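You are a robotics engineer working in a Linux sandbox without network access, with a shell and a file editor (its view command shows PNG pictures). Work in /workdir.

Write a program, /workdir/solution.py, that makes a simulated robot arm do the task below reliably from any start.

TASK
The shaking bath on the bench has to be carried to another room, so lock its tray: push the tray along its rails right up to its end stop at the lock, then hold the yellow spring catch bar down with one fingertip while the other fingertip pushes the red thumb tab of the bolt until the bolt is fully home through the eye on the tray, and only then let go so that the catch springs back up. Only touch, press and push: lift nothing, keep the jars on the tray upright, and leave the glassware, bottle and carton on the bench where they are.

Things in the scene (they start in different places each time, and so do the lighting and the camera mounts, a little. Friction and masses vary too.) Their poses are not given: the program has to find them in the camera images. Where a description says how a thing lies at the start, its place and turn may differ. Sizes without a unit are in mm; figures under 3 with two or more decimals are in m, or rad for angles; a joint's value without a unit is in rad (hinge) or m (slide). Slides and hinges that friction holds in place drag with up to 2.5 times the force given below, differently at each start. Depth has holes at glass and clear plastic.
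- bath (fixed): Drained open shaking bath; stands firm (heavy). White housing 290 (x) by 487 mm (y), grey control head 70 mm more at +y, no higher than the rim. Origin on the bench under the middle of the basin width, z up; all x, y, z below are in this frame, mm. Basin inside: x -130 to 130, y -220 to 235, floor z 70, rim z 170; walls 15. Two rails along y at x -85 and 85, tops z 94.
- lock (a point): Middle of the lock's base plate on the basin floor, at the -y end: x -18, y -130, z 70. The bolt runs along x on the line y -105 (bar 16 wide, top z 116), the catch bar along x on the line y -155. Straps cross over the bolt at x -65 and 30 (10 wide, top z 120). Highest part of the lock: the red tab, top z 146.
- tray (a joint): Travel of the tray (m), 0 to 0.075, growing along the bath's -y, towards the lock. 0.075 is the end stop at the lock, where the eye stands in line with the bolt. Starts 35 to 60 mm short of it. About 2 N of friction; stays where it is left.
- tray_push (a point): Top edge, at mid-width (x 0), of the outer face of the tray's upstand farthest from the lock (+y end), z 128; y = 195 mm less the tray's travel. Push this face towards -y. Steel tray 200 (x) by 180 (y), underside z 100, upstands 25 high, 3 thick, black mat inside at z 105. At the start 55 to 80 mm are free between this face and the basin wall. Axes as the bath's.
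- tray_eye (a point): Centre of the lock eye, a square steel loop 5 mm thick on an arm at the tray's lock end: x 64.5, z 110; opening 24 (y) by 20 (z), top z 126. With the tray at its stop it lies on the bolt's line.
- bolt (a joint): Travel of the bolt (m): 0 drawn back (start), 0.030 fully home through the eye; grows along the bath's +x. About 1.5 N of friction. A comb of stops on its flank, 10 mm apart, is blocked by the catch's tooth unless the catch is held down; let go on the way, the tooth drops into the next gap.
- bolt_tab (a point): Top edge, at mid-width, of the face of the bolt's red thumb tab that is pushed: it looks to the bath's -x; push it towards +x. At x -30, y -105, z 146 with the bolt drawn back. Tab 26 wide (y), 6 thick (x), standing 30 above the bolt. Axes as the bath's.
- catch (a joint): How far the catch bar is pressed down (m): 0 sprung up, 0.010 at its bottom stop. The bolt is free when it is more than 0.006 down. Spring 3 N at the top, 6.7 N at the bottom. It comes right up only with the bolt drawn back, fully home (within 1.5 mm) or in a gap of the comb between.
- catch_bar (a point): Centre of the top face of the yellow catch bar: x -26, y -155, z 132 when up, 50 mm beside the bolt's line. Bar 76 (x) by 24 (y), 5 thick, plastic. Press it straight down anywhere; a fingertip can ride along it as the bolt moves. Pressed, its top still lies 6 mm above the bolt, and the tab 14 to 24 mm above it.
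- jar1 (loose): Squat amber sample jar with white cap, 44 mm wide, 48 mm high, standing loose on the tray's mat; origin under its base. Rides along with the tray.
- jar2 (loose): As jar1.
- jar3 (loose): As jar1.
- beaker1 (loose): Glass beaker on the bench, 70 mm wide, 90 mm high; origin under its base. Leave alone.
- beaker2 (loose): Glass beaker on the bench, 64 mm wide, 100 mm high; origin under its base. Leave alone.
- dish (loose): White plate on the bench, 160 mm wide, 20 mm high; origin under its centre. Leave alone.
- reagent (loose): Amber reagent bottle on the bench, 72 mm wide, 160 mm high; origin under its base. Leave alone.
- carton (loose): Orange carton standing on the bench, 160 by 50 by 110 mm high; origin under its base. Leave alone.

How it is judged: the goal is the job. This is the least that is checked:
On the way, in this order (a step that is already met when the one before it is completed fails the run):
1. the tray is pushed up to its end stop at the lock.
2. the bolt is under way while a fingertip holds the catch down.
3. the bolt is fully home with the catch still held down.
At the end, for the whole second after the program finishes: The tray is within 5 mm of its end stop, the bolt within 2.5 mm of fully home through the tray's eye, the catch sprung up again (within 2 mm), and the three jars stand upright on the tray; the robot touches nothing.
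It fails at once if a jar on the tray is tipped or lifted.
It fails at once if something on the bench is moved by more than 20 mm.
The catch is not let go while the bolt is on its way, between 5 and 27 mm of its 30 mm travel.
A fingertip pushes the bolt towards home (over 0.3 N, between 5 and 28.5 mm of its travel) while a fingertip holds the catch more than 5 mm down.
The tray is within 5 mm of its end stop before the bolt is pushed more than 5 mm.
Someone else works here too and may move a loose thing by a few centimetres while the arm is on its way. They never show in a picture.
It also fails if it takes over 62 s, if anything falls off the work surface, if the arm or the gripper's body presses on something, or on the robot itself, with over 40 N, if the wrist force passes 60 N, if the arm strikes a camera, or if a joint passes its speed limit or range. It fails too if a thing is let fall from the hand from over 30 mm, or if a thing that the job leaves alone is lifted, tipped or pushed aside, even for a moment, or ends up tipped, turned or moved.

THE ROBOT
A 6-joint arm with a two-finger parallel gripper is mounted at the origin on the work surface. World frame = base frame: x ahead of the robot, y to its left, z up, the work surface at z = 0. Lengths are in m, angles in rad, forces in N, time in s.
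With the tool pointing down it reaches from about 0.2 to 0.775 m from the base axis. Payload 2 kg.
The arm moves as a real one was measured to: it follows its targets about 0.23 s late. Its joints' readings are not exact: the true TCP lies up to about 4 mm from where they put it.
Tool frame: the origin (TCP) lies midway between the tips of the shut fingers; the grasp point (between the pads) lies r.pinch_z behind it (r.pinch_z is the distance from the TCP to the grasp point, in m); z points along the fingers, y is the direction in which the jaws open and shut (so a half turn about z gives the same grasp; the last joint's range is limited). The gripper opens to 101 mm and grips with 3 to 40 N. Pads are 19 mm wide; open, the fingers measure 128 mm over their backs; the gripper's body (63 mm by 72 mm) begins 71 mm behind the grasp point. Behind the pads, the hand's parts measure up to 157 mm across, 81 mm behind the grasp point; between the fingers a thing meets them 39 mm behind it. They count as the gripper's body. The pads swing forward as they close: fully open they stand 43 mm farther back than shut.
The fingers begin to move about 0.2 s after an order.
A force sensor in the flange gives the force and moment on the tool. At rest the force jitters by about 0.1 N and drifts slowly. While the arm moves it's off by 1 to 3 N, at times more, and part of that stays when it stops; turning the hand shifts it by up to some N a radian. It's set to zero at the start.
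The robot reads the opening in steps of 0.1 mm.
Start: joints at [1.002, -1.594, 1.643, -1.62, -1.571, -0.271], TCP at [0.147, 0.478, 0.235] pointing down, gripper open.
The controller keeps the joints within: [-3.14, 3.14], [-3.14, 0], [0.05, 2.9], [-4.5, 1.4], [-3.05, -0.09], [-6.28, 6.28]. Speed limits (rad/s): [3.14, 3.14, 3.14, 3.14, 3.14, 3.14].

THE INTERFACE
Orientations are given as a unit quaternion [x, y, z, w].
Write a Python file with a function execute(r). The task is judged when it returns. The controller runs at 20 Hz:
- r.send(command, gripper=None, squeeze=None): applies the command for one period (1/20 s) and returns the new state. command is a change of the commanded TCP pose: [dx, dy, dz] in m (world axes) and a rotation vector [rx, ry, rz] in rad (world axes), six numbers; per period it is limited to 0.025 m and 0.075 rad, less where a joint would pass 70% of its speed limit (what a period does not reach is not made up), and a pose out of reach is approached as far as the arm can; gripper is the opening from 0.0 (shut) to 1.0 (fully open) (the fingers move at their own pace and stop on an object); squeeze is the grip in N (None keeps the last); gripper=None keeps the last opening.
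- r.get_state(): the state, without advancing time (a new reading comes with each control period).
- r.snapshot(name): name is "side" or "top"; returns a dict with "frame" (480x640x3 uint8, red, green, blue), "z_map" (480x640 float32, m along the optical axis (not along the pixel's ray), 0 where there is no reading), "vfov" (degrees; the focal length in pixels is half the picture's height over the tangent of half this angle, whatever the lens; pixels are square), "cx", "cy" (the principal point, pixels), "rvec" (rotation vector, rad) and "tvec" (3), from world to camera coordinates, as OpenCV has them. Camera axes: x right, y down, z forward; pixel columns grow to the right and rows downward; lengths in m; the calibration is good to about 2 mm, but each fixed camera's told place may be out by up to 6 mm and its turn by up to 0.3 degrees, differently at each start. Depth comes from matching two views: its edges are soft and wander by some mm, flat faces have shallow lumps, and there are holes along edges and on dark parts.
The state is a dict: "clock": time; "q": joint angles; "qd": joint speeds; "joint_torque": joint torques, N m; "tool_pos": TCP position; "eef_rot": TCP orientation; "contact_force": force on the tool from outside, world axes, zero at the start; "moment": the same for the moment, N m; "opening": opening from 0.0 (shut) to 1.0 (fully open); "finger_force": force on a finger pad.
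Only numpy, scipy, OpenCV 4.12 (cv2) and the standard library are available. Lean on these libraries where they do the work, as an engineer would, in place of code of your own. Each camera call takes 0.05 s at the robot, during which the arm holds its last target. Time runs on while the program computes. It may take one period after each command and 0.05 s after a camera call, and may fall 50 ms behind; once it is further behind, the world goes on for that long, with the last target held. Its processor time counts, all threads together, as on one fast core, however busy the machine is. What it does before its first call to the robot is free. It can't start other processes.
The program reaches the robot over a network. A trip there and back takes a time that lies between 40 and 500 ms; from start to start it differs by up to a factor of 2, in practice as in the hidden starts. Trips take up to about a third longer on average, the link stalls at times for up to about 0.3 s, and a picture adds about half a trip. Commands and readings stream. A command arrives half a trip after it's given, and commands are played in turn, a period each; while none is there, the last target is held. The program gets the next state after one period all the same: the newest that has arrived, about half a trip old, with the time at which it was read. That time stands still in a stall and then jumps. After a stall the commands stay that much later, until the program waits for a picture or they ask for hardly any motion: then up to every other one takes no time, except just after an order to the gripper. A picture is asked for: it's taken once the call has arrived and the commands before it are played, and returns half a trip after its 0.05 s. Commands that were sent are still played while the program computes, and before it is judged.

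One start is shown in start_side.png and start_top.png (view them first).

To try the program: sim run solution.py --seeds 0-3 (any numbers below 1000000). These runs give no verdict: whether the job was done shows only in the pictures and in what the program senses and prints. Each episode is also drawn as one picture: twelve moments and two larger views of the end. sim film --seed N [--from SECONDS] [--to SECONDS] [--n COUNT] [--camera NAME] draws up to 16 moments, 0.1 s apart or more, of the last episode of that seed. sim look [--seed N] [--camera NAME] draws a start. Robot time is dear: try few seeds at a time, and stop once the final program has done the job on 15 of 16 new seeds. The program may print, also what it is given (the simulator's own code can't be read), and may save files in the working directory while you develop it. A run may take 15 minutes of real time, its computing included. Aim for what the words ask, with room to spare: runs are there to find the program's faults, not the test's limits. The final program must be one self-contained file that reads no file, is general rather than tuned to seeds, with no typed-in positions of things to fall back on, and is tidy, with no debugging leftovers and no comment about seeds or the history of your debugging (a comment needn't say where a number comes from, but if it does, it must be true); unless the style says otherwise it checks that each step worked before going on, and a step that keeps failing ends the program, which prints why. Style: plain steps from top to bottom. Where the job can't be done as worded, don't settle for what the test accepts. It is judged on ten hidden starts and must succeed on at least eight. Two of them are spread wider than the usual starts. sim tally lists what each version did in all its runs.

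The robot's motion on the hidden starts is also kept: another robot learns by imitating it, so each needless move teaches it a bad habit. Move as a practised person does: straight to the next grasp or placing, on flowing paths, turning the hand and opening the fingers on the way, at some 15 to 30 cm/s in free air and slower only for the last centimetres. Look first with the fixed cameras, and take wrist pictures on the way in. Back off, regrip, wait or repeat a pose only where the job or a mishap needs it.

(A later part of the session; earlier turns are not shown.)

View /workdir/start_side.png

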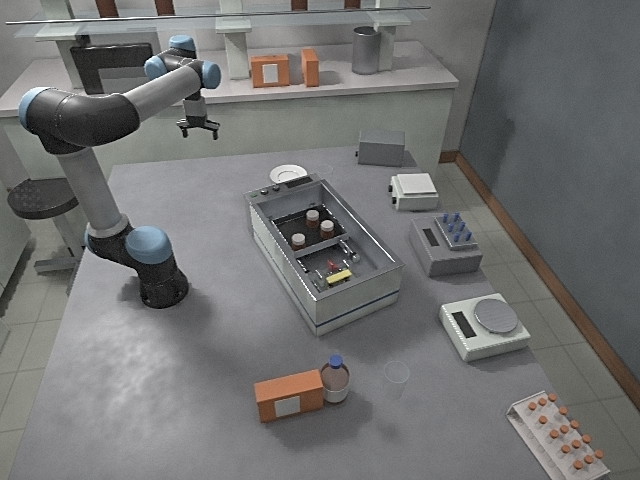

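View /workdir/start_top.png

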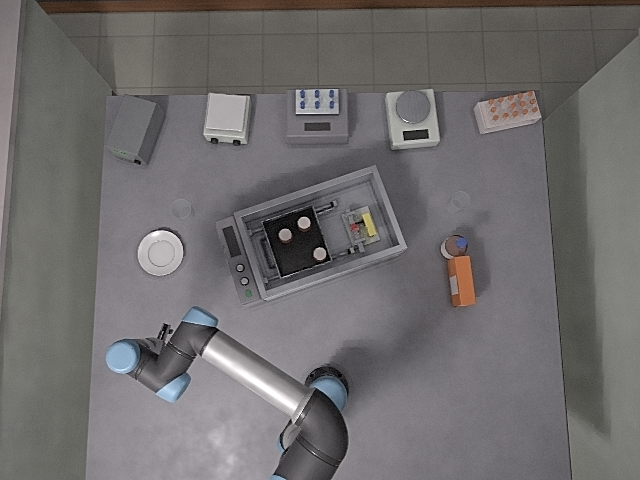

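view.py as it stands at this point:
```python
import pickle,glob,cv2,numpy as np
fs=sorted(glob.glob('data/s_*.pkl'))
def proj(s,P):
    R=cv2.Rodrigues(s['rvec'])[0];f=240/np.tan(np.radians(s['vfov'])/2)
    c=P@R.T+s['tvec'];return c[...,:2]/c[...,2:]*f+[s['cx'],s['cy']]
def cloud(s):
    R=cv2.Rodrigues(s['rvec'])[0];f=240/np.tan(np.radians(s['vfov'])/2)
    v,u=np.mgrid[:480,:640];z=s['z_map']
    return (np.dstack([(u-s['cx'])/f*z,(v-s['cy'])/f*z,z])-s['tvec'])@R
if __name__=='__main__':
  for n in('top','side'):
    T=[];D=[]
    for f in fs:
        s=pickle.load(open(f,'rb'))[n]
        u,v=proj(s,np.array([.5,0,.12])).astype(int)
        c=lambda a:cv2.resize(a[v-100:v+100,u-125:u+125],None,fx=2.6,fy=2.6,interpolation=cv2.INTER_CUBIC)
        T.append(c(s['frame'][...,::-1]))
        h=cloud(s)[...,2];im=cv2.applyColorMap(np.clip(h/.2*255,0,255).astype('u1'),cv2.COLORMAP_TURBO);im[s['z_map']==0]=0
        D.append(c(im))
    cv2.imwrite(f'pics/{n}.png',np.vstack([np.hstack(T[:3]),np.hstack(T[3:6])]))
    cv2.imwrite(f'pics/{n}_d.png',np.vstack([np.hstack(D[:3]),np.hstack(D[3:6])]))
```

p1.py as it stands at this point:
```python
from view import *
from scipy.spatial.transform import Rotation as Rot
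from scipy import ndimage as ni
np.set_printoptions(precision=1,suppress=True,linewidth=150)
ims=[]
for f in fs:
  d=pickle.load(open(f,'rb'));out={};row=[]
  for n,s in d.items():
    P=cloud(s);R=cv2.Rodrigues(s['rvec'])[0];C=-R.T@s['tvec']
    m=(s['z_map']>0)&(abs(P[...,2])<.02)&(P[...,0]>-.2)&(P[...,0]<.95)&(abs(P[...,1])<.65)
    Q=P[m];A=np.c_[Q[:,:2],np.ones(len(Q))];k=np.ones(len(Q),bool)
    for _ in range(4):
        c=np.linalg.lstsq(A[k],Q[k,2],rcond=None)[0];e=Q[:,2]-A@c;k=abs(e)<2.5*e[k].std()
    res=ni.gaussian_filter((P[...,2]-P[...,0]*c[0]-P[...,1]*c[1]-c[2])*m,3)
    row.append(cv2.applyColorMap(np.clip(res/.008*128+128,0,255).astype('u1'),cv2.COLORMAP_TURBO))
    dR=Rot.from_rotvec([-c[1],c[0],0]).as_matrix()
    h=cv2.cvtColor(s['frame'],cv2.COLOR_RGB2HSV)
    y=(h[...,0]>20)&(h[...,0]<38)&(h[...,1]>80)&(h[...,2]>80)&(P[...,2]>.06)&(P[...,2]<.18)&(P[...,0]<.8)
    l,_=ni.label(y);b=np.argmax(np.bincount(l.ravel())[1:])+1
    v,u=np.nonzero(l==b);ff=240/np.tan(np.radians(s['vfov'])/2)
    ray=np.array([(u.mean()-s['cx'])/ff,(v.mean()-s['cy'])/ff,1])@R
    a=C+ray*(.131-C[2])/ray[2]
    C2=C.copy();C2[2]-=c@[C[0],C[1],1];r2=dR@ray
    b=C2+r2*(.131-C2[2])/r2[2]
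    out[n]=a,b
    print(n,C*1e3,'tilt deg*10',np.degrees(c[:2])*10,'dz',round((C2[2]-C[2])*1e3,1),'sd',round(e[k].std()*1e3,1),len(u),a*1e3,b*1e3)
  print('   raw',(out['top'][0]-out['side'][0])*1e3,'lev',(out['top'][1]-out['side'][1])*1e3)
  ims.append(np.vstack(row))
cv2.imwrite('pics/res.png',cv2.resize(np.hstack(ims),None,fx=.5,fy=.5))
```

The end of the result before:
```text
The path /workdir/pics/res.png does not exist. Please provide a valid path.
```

```bash
cd /workdir; cat > p2.py <<'E'
from view import *
T=[];S=[]
for f in fs:
  d=pickle.load(open(f,'rb'))
  s=d['top'];P=cloud(s);I=s['frame'].astype(float)
  yl=cv2.GaussianBlur((np.minimum(I[...,0],I[...,1])-I[...,2])*((P[...,2]>.1)&(P[...,2]<.15)&(P[...,0]<.75)&(P[...,0]>.3)&(abs(P[...,1])<.35)),(0,0),2)
  v,u=np.unravel_index(yl.argmax(),yl.shape);p=P[v,u]
  for n,L in(('top',T),('side',S)):
    u,v=proj(d[n],p+[0,.025,0]).astype(int);c=d[n]['frame'][v-26:v+26,u-26:u+26]
    L.append(cv2.resize(c[...,::-1],None,fx=6,fy=6,interpolation=cv2.INTER_NEAREST))
    u,v=proj(d[n],p).astype(int);print(n,cv2.cvtColor(d[n]['frame'],cv2.COLOR_RGB2HSV)[v-3:v+4,u].tolist())
cv2.imwrite('pics/lock.png',np.vstack([np.hstack(T),np.hstack(S)]))
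E
python3 p2.py
```

View /workdir/pics/lock.png

```text
top [[26, 109, 194], [25, 109, 198], [26, 111, 195], [25, 112, 195], [26, 111, 196], [25, 110, 194], [26, 107, 196]]
side [[10, 15, 101], [20, 255, 6], [28, 87, 53], [28, 215, 38], [28, 59, 213], [28, 72, 231], [28, 87, 224]]
top [[22, 118, 197], [22, 120, 194], [22, 119, 195], [22, 121, 194], [22, 120, 194], [22, 122, 193], [22, 118, 196]]
side [[24, 71, 237], [24, 75, 232], [24, 66, 234], [23, 77, 153], [21, 37, 200], [15, 19, 192], [170, 7, 213]]
top [[21, 125, 169], [21, 126, 170], [21, 124, 171], [21, 125, 169], [21, 124, 171], [21, 124, 171], [20, 122, 173]]
side [[20, 128, 42], [23, 32, 255], [21, 64, 210], [21, 77, 211], [21, 87, 209], [21, 89, 210], [21, 83, 215]]
top [[22, 117, 188], [22, 119, 189], [22, 119, 191], [22, 121, 187], [22, 122, 188], [22, 121, 187], [22, 123, 184]]
side [[0, 0, 255], [23, 19, 247], [24, 26, 246], [24, 30, 246], [24, 34, 250], [23, 34, 250], [23, 80, 86]]
top [[21, 111, 188], [21, 113, 191], [22, 114, 190], [21, 118, 188], [21, 115, 193], [21, 117, 188], [21, 113, 190]]
side [[16, 74, 52], [20, 255, 27], [21, 61, 196], [22, 80, 192], [22, 92, 185], [22, 90, 188], [22, 77, 192]]
top [[24, 113, 176], [24, 115, 175], [24, 118, 171], [24, 116, 173], [24, 117, 172], [24, 116, 172], [24, 113, 172]]
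side [[22, 92, 80], [24, 55, 198], [24, 74, 185], [24, 85, 187], [24, 85, 188], [24, 78, 190], [24, 68, 184]]
```

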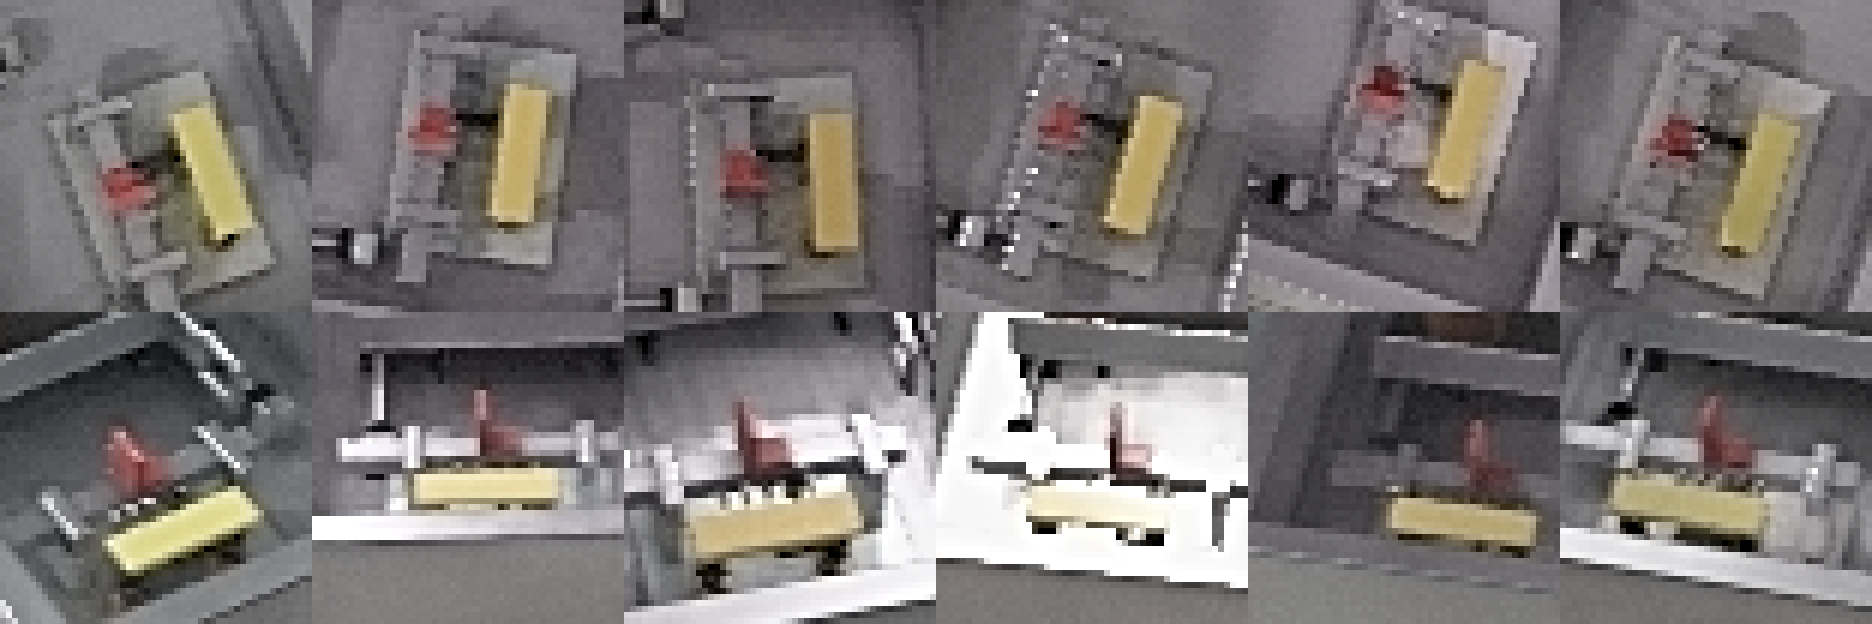

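```bash
cd /workdir; cat > p1.py <<'E'
from view import *
from scipy.spatial.transform import Rotation as Rot
from scipy import ndimage as ni
from scipy.optimize import least_squares
import time
np.set_printoptions(precision=1,suppress=True,linewidth=150)
ims=[]
def box(p,lo,hi):
    q=abs(p-(np.add(lo,hi))/2e3)-np.subtract(hi,lo)/2e3
    return np.linalg.norm(np.maximum(q,0),axis=1)+np.minimum(q.max(1),0)
def loc(p,t): return (p-[t[0],t[1],0])@Rot.from_euler('z',t[2]).as_matrix()
def sdf(t,p):
    q=loc(p,t); return np.maximum(box(q,(-145,-235,-100),(145,320,170)),-box(q,(-130,-220,70),(130,235,300)))
for f in fs:
  d=pickle.load(open(f,'rb'));out={};row=[]
  for n,s in d.items():
    P=cloud(s);R=cv2.Rodrigues(s['rvec'])[0];C=-R.T@s['tvec']
    m=(s['z_map']>0)&(abs(P[...,2])<.02)&(P[...,0]>-.2)&(P[...,0]<.95)&(abs(P[...,1])<.65)
    Q=P[m];A=np.c_[Q[:,:2],np.ones(len(Q))];k=np.ones(len(Q),bool)
    for _ in range(4):
        c=np.linalg.lstsq(A[k],Q[k,2],rcond=None)[0];e=Q[:,2]-A@c;k=abs(e)<2.5*e[k].std()
    res=ni.gaussian_filter((P[...,2]-P[...,0]*c[0]-P[...,1]*c[1]-c[2])*m,3)
    row.append(cv2.applyColorMap(np.clip(res/.008*128+128,0,255).astype('u1'),cv2.COLORMAP_TURBO))
    dR=Rot.from_rotvec([-c[1],c[0],0]).as_matrix()
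    C2=C.copy();C2[2]-=c@[C[0],C[1],1]
    P2=(P-C)@dR.T+C2
    if n=='top':
        l,_=ni.label((P2[...,2]>.15)&(P2[...,2]<.19)&(s['z_map']>0));b=np.argmax(np.bincount(l.ravel())[1:])+1
        (cx,cy),(w,h),a=cv2.minAreaRect(P2[l==b][:,:2].astype('f4'))
        a=np.radians(a if w<h else a+90); a=(a+np.pi/2)%np.pi-np.pi/2
        t=np.array([cx+.0425*np.sin(a),cy-.0425*np.cos(a),a])
    q=loc(P2,t);k=(abs(q[...,0])<.16)&(q[...,1]>-.25)&(q[...,1]<.26)&(q[...,2]>.02)&(q[...,2]<.19)&(s['z_map']>0)&~((abs(q[...,0])<.115)&(q[...,1]>-.2)&(q[...,1]<.21))
    tt=least_squares(sdf,t,args=(P2[k][::2],),loss='soft_l1',f_scale=.003).x
    I=s['frame'].astype(float);yl=(np.minimum(I[...,0],I[...,1])-I[...,2])
    u,v=proj(s,np.array([t[0],t[1],0])+Rot.from_euler('z',t[2]).apply([-.026,-.155,.132])).astype(int)
    W=np.zeros_like(yl);W[v-22:v+22,u-22:u+22]=yl[v-22:v+22,u-22:u+22]
    pk=ni.gaussian_filter(W,1.5).max()
    l,_=ni.label(W>pk*.5);b=np.argmax(np.bincount(l.ravel())[1:])+1
    v,u=np.nonzero(l==b);ff=240/np.tan(np.radians(s['vfov'])/2)
    ray=np.array([(u.mean()-s['cx'])/ff,(v.mean()-s['cy'])/ff,1])@R
    a=C+ray*(.131-C[2])/ray[2]
    r2=dR@ray
    b=C2+r2*(.131-C2[2])/r2[2]
    out[n]=a,b,tt
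    print(n,'tilt deg*10',np.degrees(c[:2])*10,'dz',round((C2[2]-C[2])*1e3,1),len(u),int(pk),'yaw',np.degrees([t[2],tt[2]]),tt[:2]*1e3,'bar in fit',loc(b,tt)*1e3)
  print('   raw',(out['top'][0]-out['side'][0])*1e3,'lev',(out['top'][1]-out['side'][1])*1e3,'depth',(out['top'][2]-out['side'][2])[:2]*1e3)
  ims.append(np.vstack(row))
cv2.imwrite('pics/res.png',cv2.resize(np.hstack(ims),None,fx=.5,fy=.5))
E
python3 p1.py
```

View /workdir/pics/res.png

```text
top tilt deg*10 [-0.4  3.5] dz 1.7 178 67 yaw [18.  18.1] [607.4 -12.3] bar in fit [ -27.6 -151.9  131. ]
side tilt deg*10 [-1.3 -0.4] dz 1.4 175 67 yaw [18. 18.] [615.1 -15.9] bar in fit [ -27.5 -154.9  131. ]
   raw [-7.5 20.7  0. ] lev [-8.3  6.5  0. ] depth [-7.7  3.7]
top tilt deg*10 [0.5 0.9] dz 0.7 174 62 yaw [-8.7 -8.9] [547.2 147.9] bar in fit [ -26.7 -151.   131. ]
side tilt deg*10 [0.4 1.8] dz 1.0 140 47 yaw [-8.7 -8.5] [548.3 151.8] bar in fit [ -26.7 -154.1  131. ]
   raw [-1.1 -3.1  0. ] lev [-1.6 -0.5  0. ] depth [-1.1 -3.9]
Traceback (most recent call last):
  File "/workdir/p1.py", line 38, in <module>
    l,_=ni.label(W>pk*.5);b=np.argmax(np.bincount(l.ravel())[1:])+1
                            ~~~~~~~~~^^^^^^^^^^^^^^^^^^^^^^^^^^^^
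ValueError: attempt to get argmax of an empty sequence
```

```text
The path /workdir/pics/res.png does not exist. Please provide a valid path.
```

```bash
cd /workdir; python3 - <<'E'
s=open('p1.py').read()
s=s.replace("l,_=ni.label((P2[...,2]>.15)&(P2[...,2]<.19)&(s['z_map']>0));b=np.argmax(np.bincount(l.ravel())[1:])+1","l,_=ni.label((P2[...,2]>.15)&(P2[...,2]<.19)&(s['z_map']>0)&(np.hypot(P2[...,0],P2[...,1])<.9));b=np.argmax(np.bincount(l.ravel())[1:])+1")
s=s.replace("        a=np.radians(a if","        print(cx,cy,w,h,a);a=np.radians(a if")
open('p1.py','w').write(s)
E
python3 p1.py
```

View /workdir/pics/res.png

```text
0.597145140171051 0.0269736647605896 0.3002876043319702 0.5582885146141052 18.033161163330078
top tilt deg*10 [-0.4  3.5] dz 1.7 178 67 yaw [18.  18.1] [607.4 -12.3] bar in fit [ -27.6 -151.9  131. ]
side tilt deg*10 [-1.3 -0.4] dz 1.4 175 67 yaw [18. 18.] [615.1 -15.9] bar in fit [ -27.5 -154.9  131. ]
   raw [-7.5 20.7  0. ] lev [-8.3  6.5  0. ] depth [-7.7  3.7]
0.5562992095947266 0.19150008261203766 0.5585435628890991 0.29842329025268555 81.28190612792969
top tilt deg*10 [0.5 0.9] dz 0.7 174 62 yaw [-8.7 -8.9] [547.2 147.9] bar in fit [ -26.7 -151.   131. ]
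side tilt deg*10 [0.4 1.8] dz 1.0 140 47 yaw [-8.7 -8.5] [548.3 151.8] bar in fit [ -26.7 -154.1  131. ]
   raw [-1.1 -3.1  0. ] lev [-1.6 -0.5  0. ] depth [-1.1 -3.9]
0.5133828520774841 -0.0893753170967102 0.29932665824890137 0.5612497329711914 2.690511703491211
top tilt deg*10 [-0.2 -1.7] dz 2.4 175 52 yaw [2.7 3.2] [ 512.6 -126.8] bar in fit [ -24.9 -155.4  131. ]
side tilt deg*10 [ 0.5 -2.6] dz 0.4 213 47 yaw [2.7 3.4] [ 513. -124.] bar in fit [ -25.7 -155.2  131. ]
   raw [-1.3 -0.8  0. ] lev [-0.3 -2.7  0. ] depth [-0.4 -2.7]
0.535335898399353 0.10169179737567902 0.5572672486305237 0.29783308506011963 73.61785888671875
top tilt deg*10 [2.5 0.4] dz -3.3 173 60 yaw [-16.4 -16.2] [520.7  62.8] bar in fit [ -27.2 -153.6  131. ]
side tilt deg*10 [2.7 1.1] dz 0.6 117 29 yaw [-16.4 -16.3] [522.9  64. ] bar in fit [ -35.8 -158.2  131. ]
   raw [11.4 -2.   0. ] lev [7.7 0.5 0. ] depth [-2.3 -1.2]
0.6053400635719299 0.11702802777290344 0.5555660724639893 0.2995230555534363 73.38040924072266
top tilt deg*10 [-0.7  0.1] dz 3.7 165 56 yaw [-16.6 -17.1] [590.9  76.4] bar in fit [ -27.5 -154.2  131. ]
side tilt deg*10 [-1.2  1.7] dz 4.4 154 43 yaw [-16.6 -16.7] [594.2  76.7] bar in fit [ -28.2 -155.9  131. ]
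   raw [-3.8  1.3 -0. ] lev [-3.2  1.7  0. ] depth [-3.3 -0.3]
0.51686030626297 0.03012809157371521 0.5602800846099854 0.2999989092350006 70.39836883544922
top tilt deg*10 [-0.1  1.1] dz 1.5 182 58 yaw [-19.6 -19.5] [499.8 -10.2] bar in fit [ -27.1 -152.9  131. ]
side tilt deg*10 [-2.7  1.7] dz 4.9 168 46 yaw [-19.6 -19.3] [500.7  -8.8] bar in fit [ -27.9 -155.9  131. ]
   raw [4.3 4.4 0. ] lev [0.5 1.3 0. ] depth [-0.9 -1.4]
```

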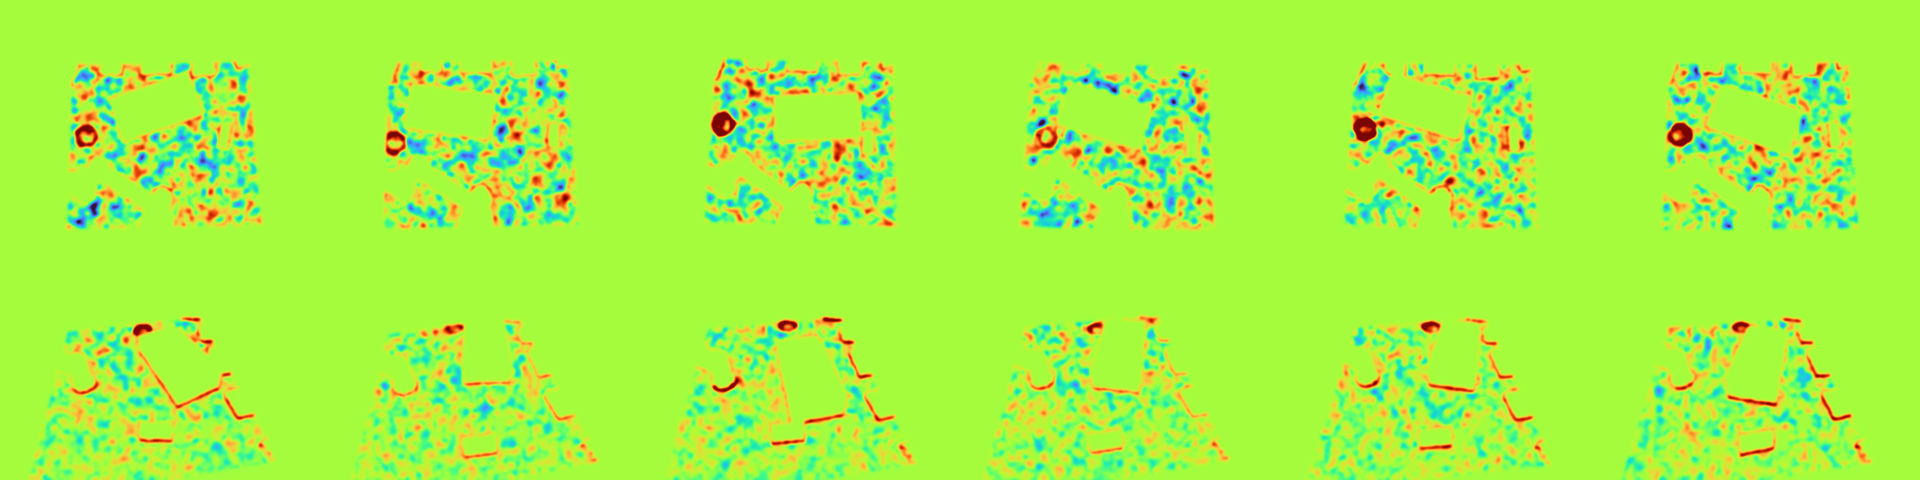

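```bash
cd /workdir; cat > percep.py <<'E'
import cv2
import numpy as np
from scipy import ndimage
from scipy.interpolate import BSpline
from scipy.optimize import least_squares
from scipy.spatial.transform import Rotation

MM = 1e-3
HOUSING = np.array([[-145, -235, -100], [145, 320, 170]]) * MM
BASIN = np.array([[-130, -220, 70], [130, 235, 300]]) * MM
RIM_Z = 170 * MM
BAR = np.array([-26, -155, 132]) * MM
TAB = np.array([-30, -105, 146]) * MM
TRAY_LENGTH = 180 * MM
TRAY_STOP_Y = 120 * MM

class Failed(Exception):
    pass

class Frame:
    def __init__(self, x, y, yaw):
        self.origin = np.array([x, y, 0.0])
        self.yaw = yaw
        self.axes = Rotation.from_euler("z", yaw).as_matrix()
    def to_world(self, points):
        return np.asarray(points) @ self.axes.T + self.origin
    def to_local(self, points):
        return (points - self.origin) @ self.axes

class View:
    def __init__(self, shot):
        self.rgb = shot["frame"].astype(np.float32)
        depth = shot["z_map"]
        self.focal = depth.shape[0] / 2 / np.tan(np.radians(shot["vfov"]) / 2)
        self.centre = np.array([shot["cx"], shot["cy"]])
        self.axes = Rotation.from_rotvec(shot["rvec"]).as_matrix()
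        self.eye = -shot["tvec"] @ self.axes
        rows, cols = np.nonzero(depth)
        points = self.eye + self.rays(np.c_[cols, rows]) * depth[rows, cols, None]
        bench = points[::5]
        bench = bench[(abs(bench[:, 2]) < 0.02) & (np.hypot(bench[:, 0] - 0.4, bench[:, 1]) < 0.7)]
        terms = np.c_[bench[:, :2] - self.eye[:2], np.ones(len(bench))]
        flat = np.ones(len(bench), bool)
        for _ in range(4):
            plane = np.linalg.lstsq(terms[flat], bench[flat, 2], rcond=None)[0]
            misfit = bench[:, 2] - terms @ plane
            flat = abs(misfit) < 2.5 * misfit[flat].std()
        level = Rotation.from_rotvec([-plane[1], plane[0], 0]).as_matrix()
        points = (points - self.eye) @ level.T
        self.axes = self.axes @ level.T
        self.eye[2] -= plane[2]
        self.points = points + self.eye
    def rays(self, pixels):
        return np.c_[(pixels - self.centre) / self.focal, np.ones(len(pixels))] @ self.axes
    def plan(self, frame, xs, ys, z):
        grid = np.stack(np.broadcast_arrays(xs[None, :], ys[:, None], z), axis=-1)
        seen = (frame.to_world(grid) - self.eye) @ self.axes.T
        pixels = (seen[..., :2] / seen[..., 2:] * self.focal + self.centre).astype(np.float32)
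        return cv2.remap(self.rgb, pixels, None, cv2.INTER_LINEAR)

def box_distance(points, box):
    out = abs(points - box.mean(axis=0)) - (box[1] - box[0]) / 2
    return np.linalg.norm(np.maximum(out, 0), axis=1) + np.minimum(out.max(axis=1), 0)

def outline_bath(view):
    cell = 5 * MM
    p = view.points
    rim = p[(abs(p[:, 2] - RIM_Z) < 0.015) & (abs(p[:, :2]) < 1.0).all(axis=1), :2]
    cells = ((rim + 1.0) / cell).astype(int)
    grid = np.zeros((401, 401), np.uint8)
    grid[cells[:, 1], cells[:, 0]] = 1
    _, labels = cv2.connectedComponents(cv2.dilate(grid, np.ones((2, 2))))
    group = labels[cells[:, 1], cells[:, 0]]
    centre, size, angle = cv2.minAreaRect(rim[group == np.bincount(group).argmax()].astype(np.float32))
    yaw = np.radians(angle if size[0] < size[1] else angle + 90)
    middle = Frame(*centre, yaw)
    local = middle.to_local(np.c_[rim, np.zeros(len(rim))][group == np.bincount(group).argmax()])
    if local[:, 1].mean() < 0:
        middle = Frame(*centre, yaw - np.pi)
    return Frame(*middle.to_world([0, -HOUSING[:, 1].mean(), 0])[:2], middle.yaw)

def fit_walls(view, guess):
    p = view.points[(view.points[:, 2] > 0.02) & (view.points[:, 2] < RIM_Z + 0.02)]
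    local = guess.to_local(p)
    p = p[abs(box_distance(local * [1, 1, 0] + [0, 0, 0.185], BASIN * [1,1,1] + [[0,0,-1],[0,0,1]]) - 0.0075) < 0.0225][::3]
    def misfit(pose):
        local = Frame(*pose).to_local(p)
        return np.maximum(box_distance(local, HOUSING), -box_distance(local, BASIN))
    return Frame(*least_squares(misfit, [*guess.origin[:2], guess.yaw], loss="soft_l1", f_scale=3 * MM).x)

def find_patch(view, frame, near, colour):
    span = np.arange(-60, 61) * MM
    strength = colour(view.plan(frame, near[0] + span, near[1] + span, near[2]))
    strength -= np.median(strength)
    peak = ndimage.gaussian_filter(strength, 3).max()
    labels, _ = ndimage.label(strength > peak / 2)
    rows, cols = np.nonzero(labels == np.bincount(labels.ravel())[1:].argmax() + 1)
    return near + [span[cols].mean(), span[rows].mean(), 0], len(rows), peak

def yellow(rgb): return rgb[..., :2].min(axis=-1) - rgb[..., 2]
def red(rgb): return rgb[..., 0] + rgb[..., 2] - 2 * rgb[..., 1]

def tray_face(view, frame):
    ys = np.arange(-80, 225) * MM
    shade = np.median(view.plan(frame, np.arange(-85, 86, 3) * MM, ys, 0.12).mean(axis=-1), axis=1)
    n = round(TRAY_LENGTH / MM) - 6
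    sums = np.convolve(np.log(shade+5), np.ones(n), "valid")
    return ys[sums.argmin()] + (n - 1) * MM / 2 + TRAY_LENGTH / 2

def locate(top, side):
    rough = outline_bath(top)
    a, b = fit_walls(top, rough), fit_walls(side, rough)
    yaw = (a.yaw + b.yaw) / 2
    bar, n, pk = find_patch(top, a, BAR, yellow)
    o = a.to_world(bar) - Frame(0, 0, yaw).to_world(BAR)
    seen = Frame(*o[:2], yaw)
    o2 = b.to_world(BAR) - Frame(0, 0, yaw).to_world(BAR)
    print('yaw', np.degrees([a.yaw, b.yaw]), 'diff', (o - o2) * 1e3, n, pk, 'tab', find_patch(top, seen, TAB, red))
    return Frame(*((o + o2) / 2)[:2], yaw), seen, tray_face(top, seen)
E
cat > t.py <<'E'
from percep import *
import glob,pickle,time
np.set_printoptions(precision=4,suppress=True)
L=[]
for f in sorted(glob.glob('data/s_*.pkl')):
    d=pickle.load(open(f,'rb'));t=time.process_time()
    top=View(d['top']);b,seen,face=locate(top,View(d['side']));print(b.origin,face,time.process_time()-t)
    im=top.plan(seen,np.arange(-160,160)*MM,np.arange(-250,330)*MM,.125)[...,::-1].astype('u1').copy()
    y=int(face*1e3+250);cv2.line(im,(0,y),(90,y),(0,255,0));cv2.line(im,(0,y-180),(90,y-180),(0,255,0));cv2.circle(im,(130,145),2,(255,0,0));L.append(im)
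cv2.imwrite('pics/plan.png',np.hstack(L))
E
python3 t.py
(cat percep.py; cat <<'E'
import pickle
def execute(r):
    np.set_printoptions(precision=4,suppress=True)
    sh={n:r.snapshot(n) for n in('top','side')}
    bath,seen,face=locate(View(sh['top']),View(sh['side']))
    s=r.get_state();log=[]
    R=Rotation.from_quat(s['eef_rot']).as_matrix()
    cmd=np.r_[bath.to_local(s['tool_pos']),np.arctan2(R[1,1],R[0,1])-bath.yaw]
    print(cmd,face,s['clock'])
    def step(p,g=None):
        nonlocal s,cmd
        d=p-cmd;cmd=np.array(p)
        s=r.send(np.r_[bath.axes@d[:3],0,0,d[3]],gripper=g)
        log.append(np.r_[s['clock'],cmd,bath.to_local(s['tool_pos']),s['contact_force']@bath.axes,s['moment']@bath.axes,s['opening'],s['finger_force']])
    def go(p,T,g=None):
        a=cmd.copy();n=int(T*20)
        for i in range(1,n+1):
            u=i/n;step(a+(np.array(p)-a)*u**3*(10-15*u+6*u*u),g)
    def creep(ax,sg,v,lim,F):
        f0=(s['contact_force']@bath.axes)[ax]
        while sg*(lim-cmd[ax])>0 and -sg*((s['contact_force']@bath.axes)[ax]-f0)<F:
            p=cmd.copy();p[ax]+=sg*v/20;step(p)
        go(cmd,1.0)
    go([0,face+.024,.21,0],2.5,0.);go([0,face+.024,.114,0],1.2);go(cmd,.8)
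    go([0,.1415,.114,0],1.5);creep(1,-1,.005,.117,10)
    stop=log[-1][6];print('stop',stop)
    go(cmd+[0,.01,0,0],.6);go(cmd+[0,0,.09,0],1)
    go([-.052,-.130,.2,-np.pi/2],2.5,.4);go([-.052,-.130,.135,-np.pi/2],1.2);go(cmd,.8)
    creep(2,-1,.004,.110,11)
    go(cmd+[0,0,.0022,0],.5);go(cmd,.8)
    a={n:r.snapshot(n) for n in('top','side')}
    go(cmd+[.03,0,0,0],1.5);creep(0,1,.005,0.001,9)
    go(cmd+[-.004,0,0,0],.5);go(cmd+[0,0,.016,0],2);go(cmd+[0,0,.09,0],1);go(cmd,.5)
    b={n:r.snapshot(n) for n in('top','side')}
    pickle.dump((np.array(log),sh,a,b),open('data/exp.pkl','wb'))
E
) > exp.py; sim run exp.py --seeds 0; ls pics
```

View /workdir/pics/plan.png

```text
yaw [18.1606 17.961 ] diff [-9.444   6.3107  0.    ] 1986 70.37793 tab (array([-0.0218, -0.1038,  0.146 ]), 480, np.float32(68.75681))
[ 0.61   -0.0128  0.    ] 0.17049999999999998 0.41050441399999993
yaw [-8.8142 -8.5984] diff [-1.8678  0.284   0.    ] 1946 67.12535 tab (array([-0.0206, -0.1063,  0.146 ]), 414, np.float32(57.680218))
[0.5473 0.1518 0.    ] 0.1775 0.35146572100000006
yaw [3.1965 3.4294] diff [-0.6172 -3.408   0.    ] 1920 56.67429 tab (array([-0.0198, -0.1031,  0.146 ]), 451, np.float32(55.774765))
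[ 0.5132 -0.1258  0.    ] 0.1765 0.35270581000000023
yaw [-16.0879 -16.257 ] diff [-2.122  -0.1245 -0.    ] 1873 64.369225 tab (array([-0.0192, -0.1053,  0.146 ]), 423, np.float32(55.658535))
[0.5217 0.0641 0.    ] 0.1655 0.3165792340000002
yaw [-17.0461 -16.6588] diff [-5.0262  1.8023 -0.    ] 1880 63.026756 tab (array([-0.0229, -0.1063,  0.146 ]), 468, np.float32(47.71618))
[0.5923 0.0773 0.    ] 0.1645 0.33767257100000014
yaw [-19.5096 -19.2858] diff [-1.7504  1.1163  0.    ] 1865 61.608147 tab (array([-0.0198, -0.1041,  0.146 ]), 464, np.float32(49.471382))
[ 0.5001 -0.0082  0.    ] 0.1595 0.31879903600000015
seed 0: ran (34.96 s, 0.05 s of it while the program computed)
  peaks (forces smoothed over 0.04 s; joint_speed as a share of its limit): {'wrist_N': 49.78, 'joint_speed': 0.24}
  printed:
    yaw [-19.5096 -19.2858] diff [-1.7504  1.1163  0.    ] 1865 61.608147 tab (array([-0.0198, -0.1041,  0.146 ]), 464, np.float32(49.471382))
    [-0.4948  0.3412  0.235   0.0408] 0.1595 0.4
    stop 0.13046296214685008
seed 0 drawn, picture: /workdir/pics/film_7_0.png
1 run
film_7_0.png
lock.png
plan.png
res.png
side.png
side_d.png
top.png
top_d.png
```

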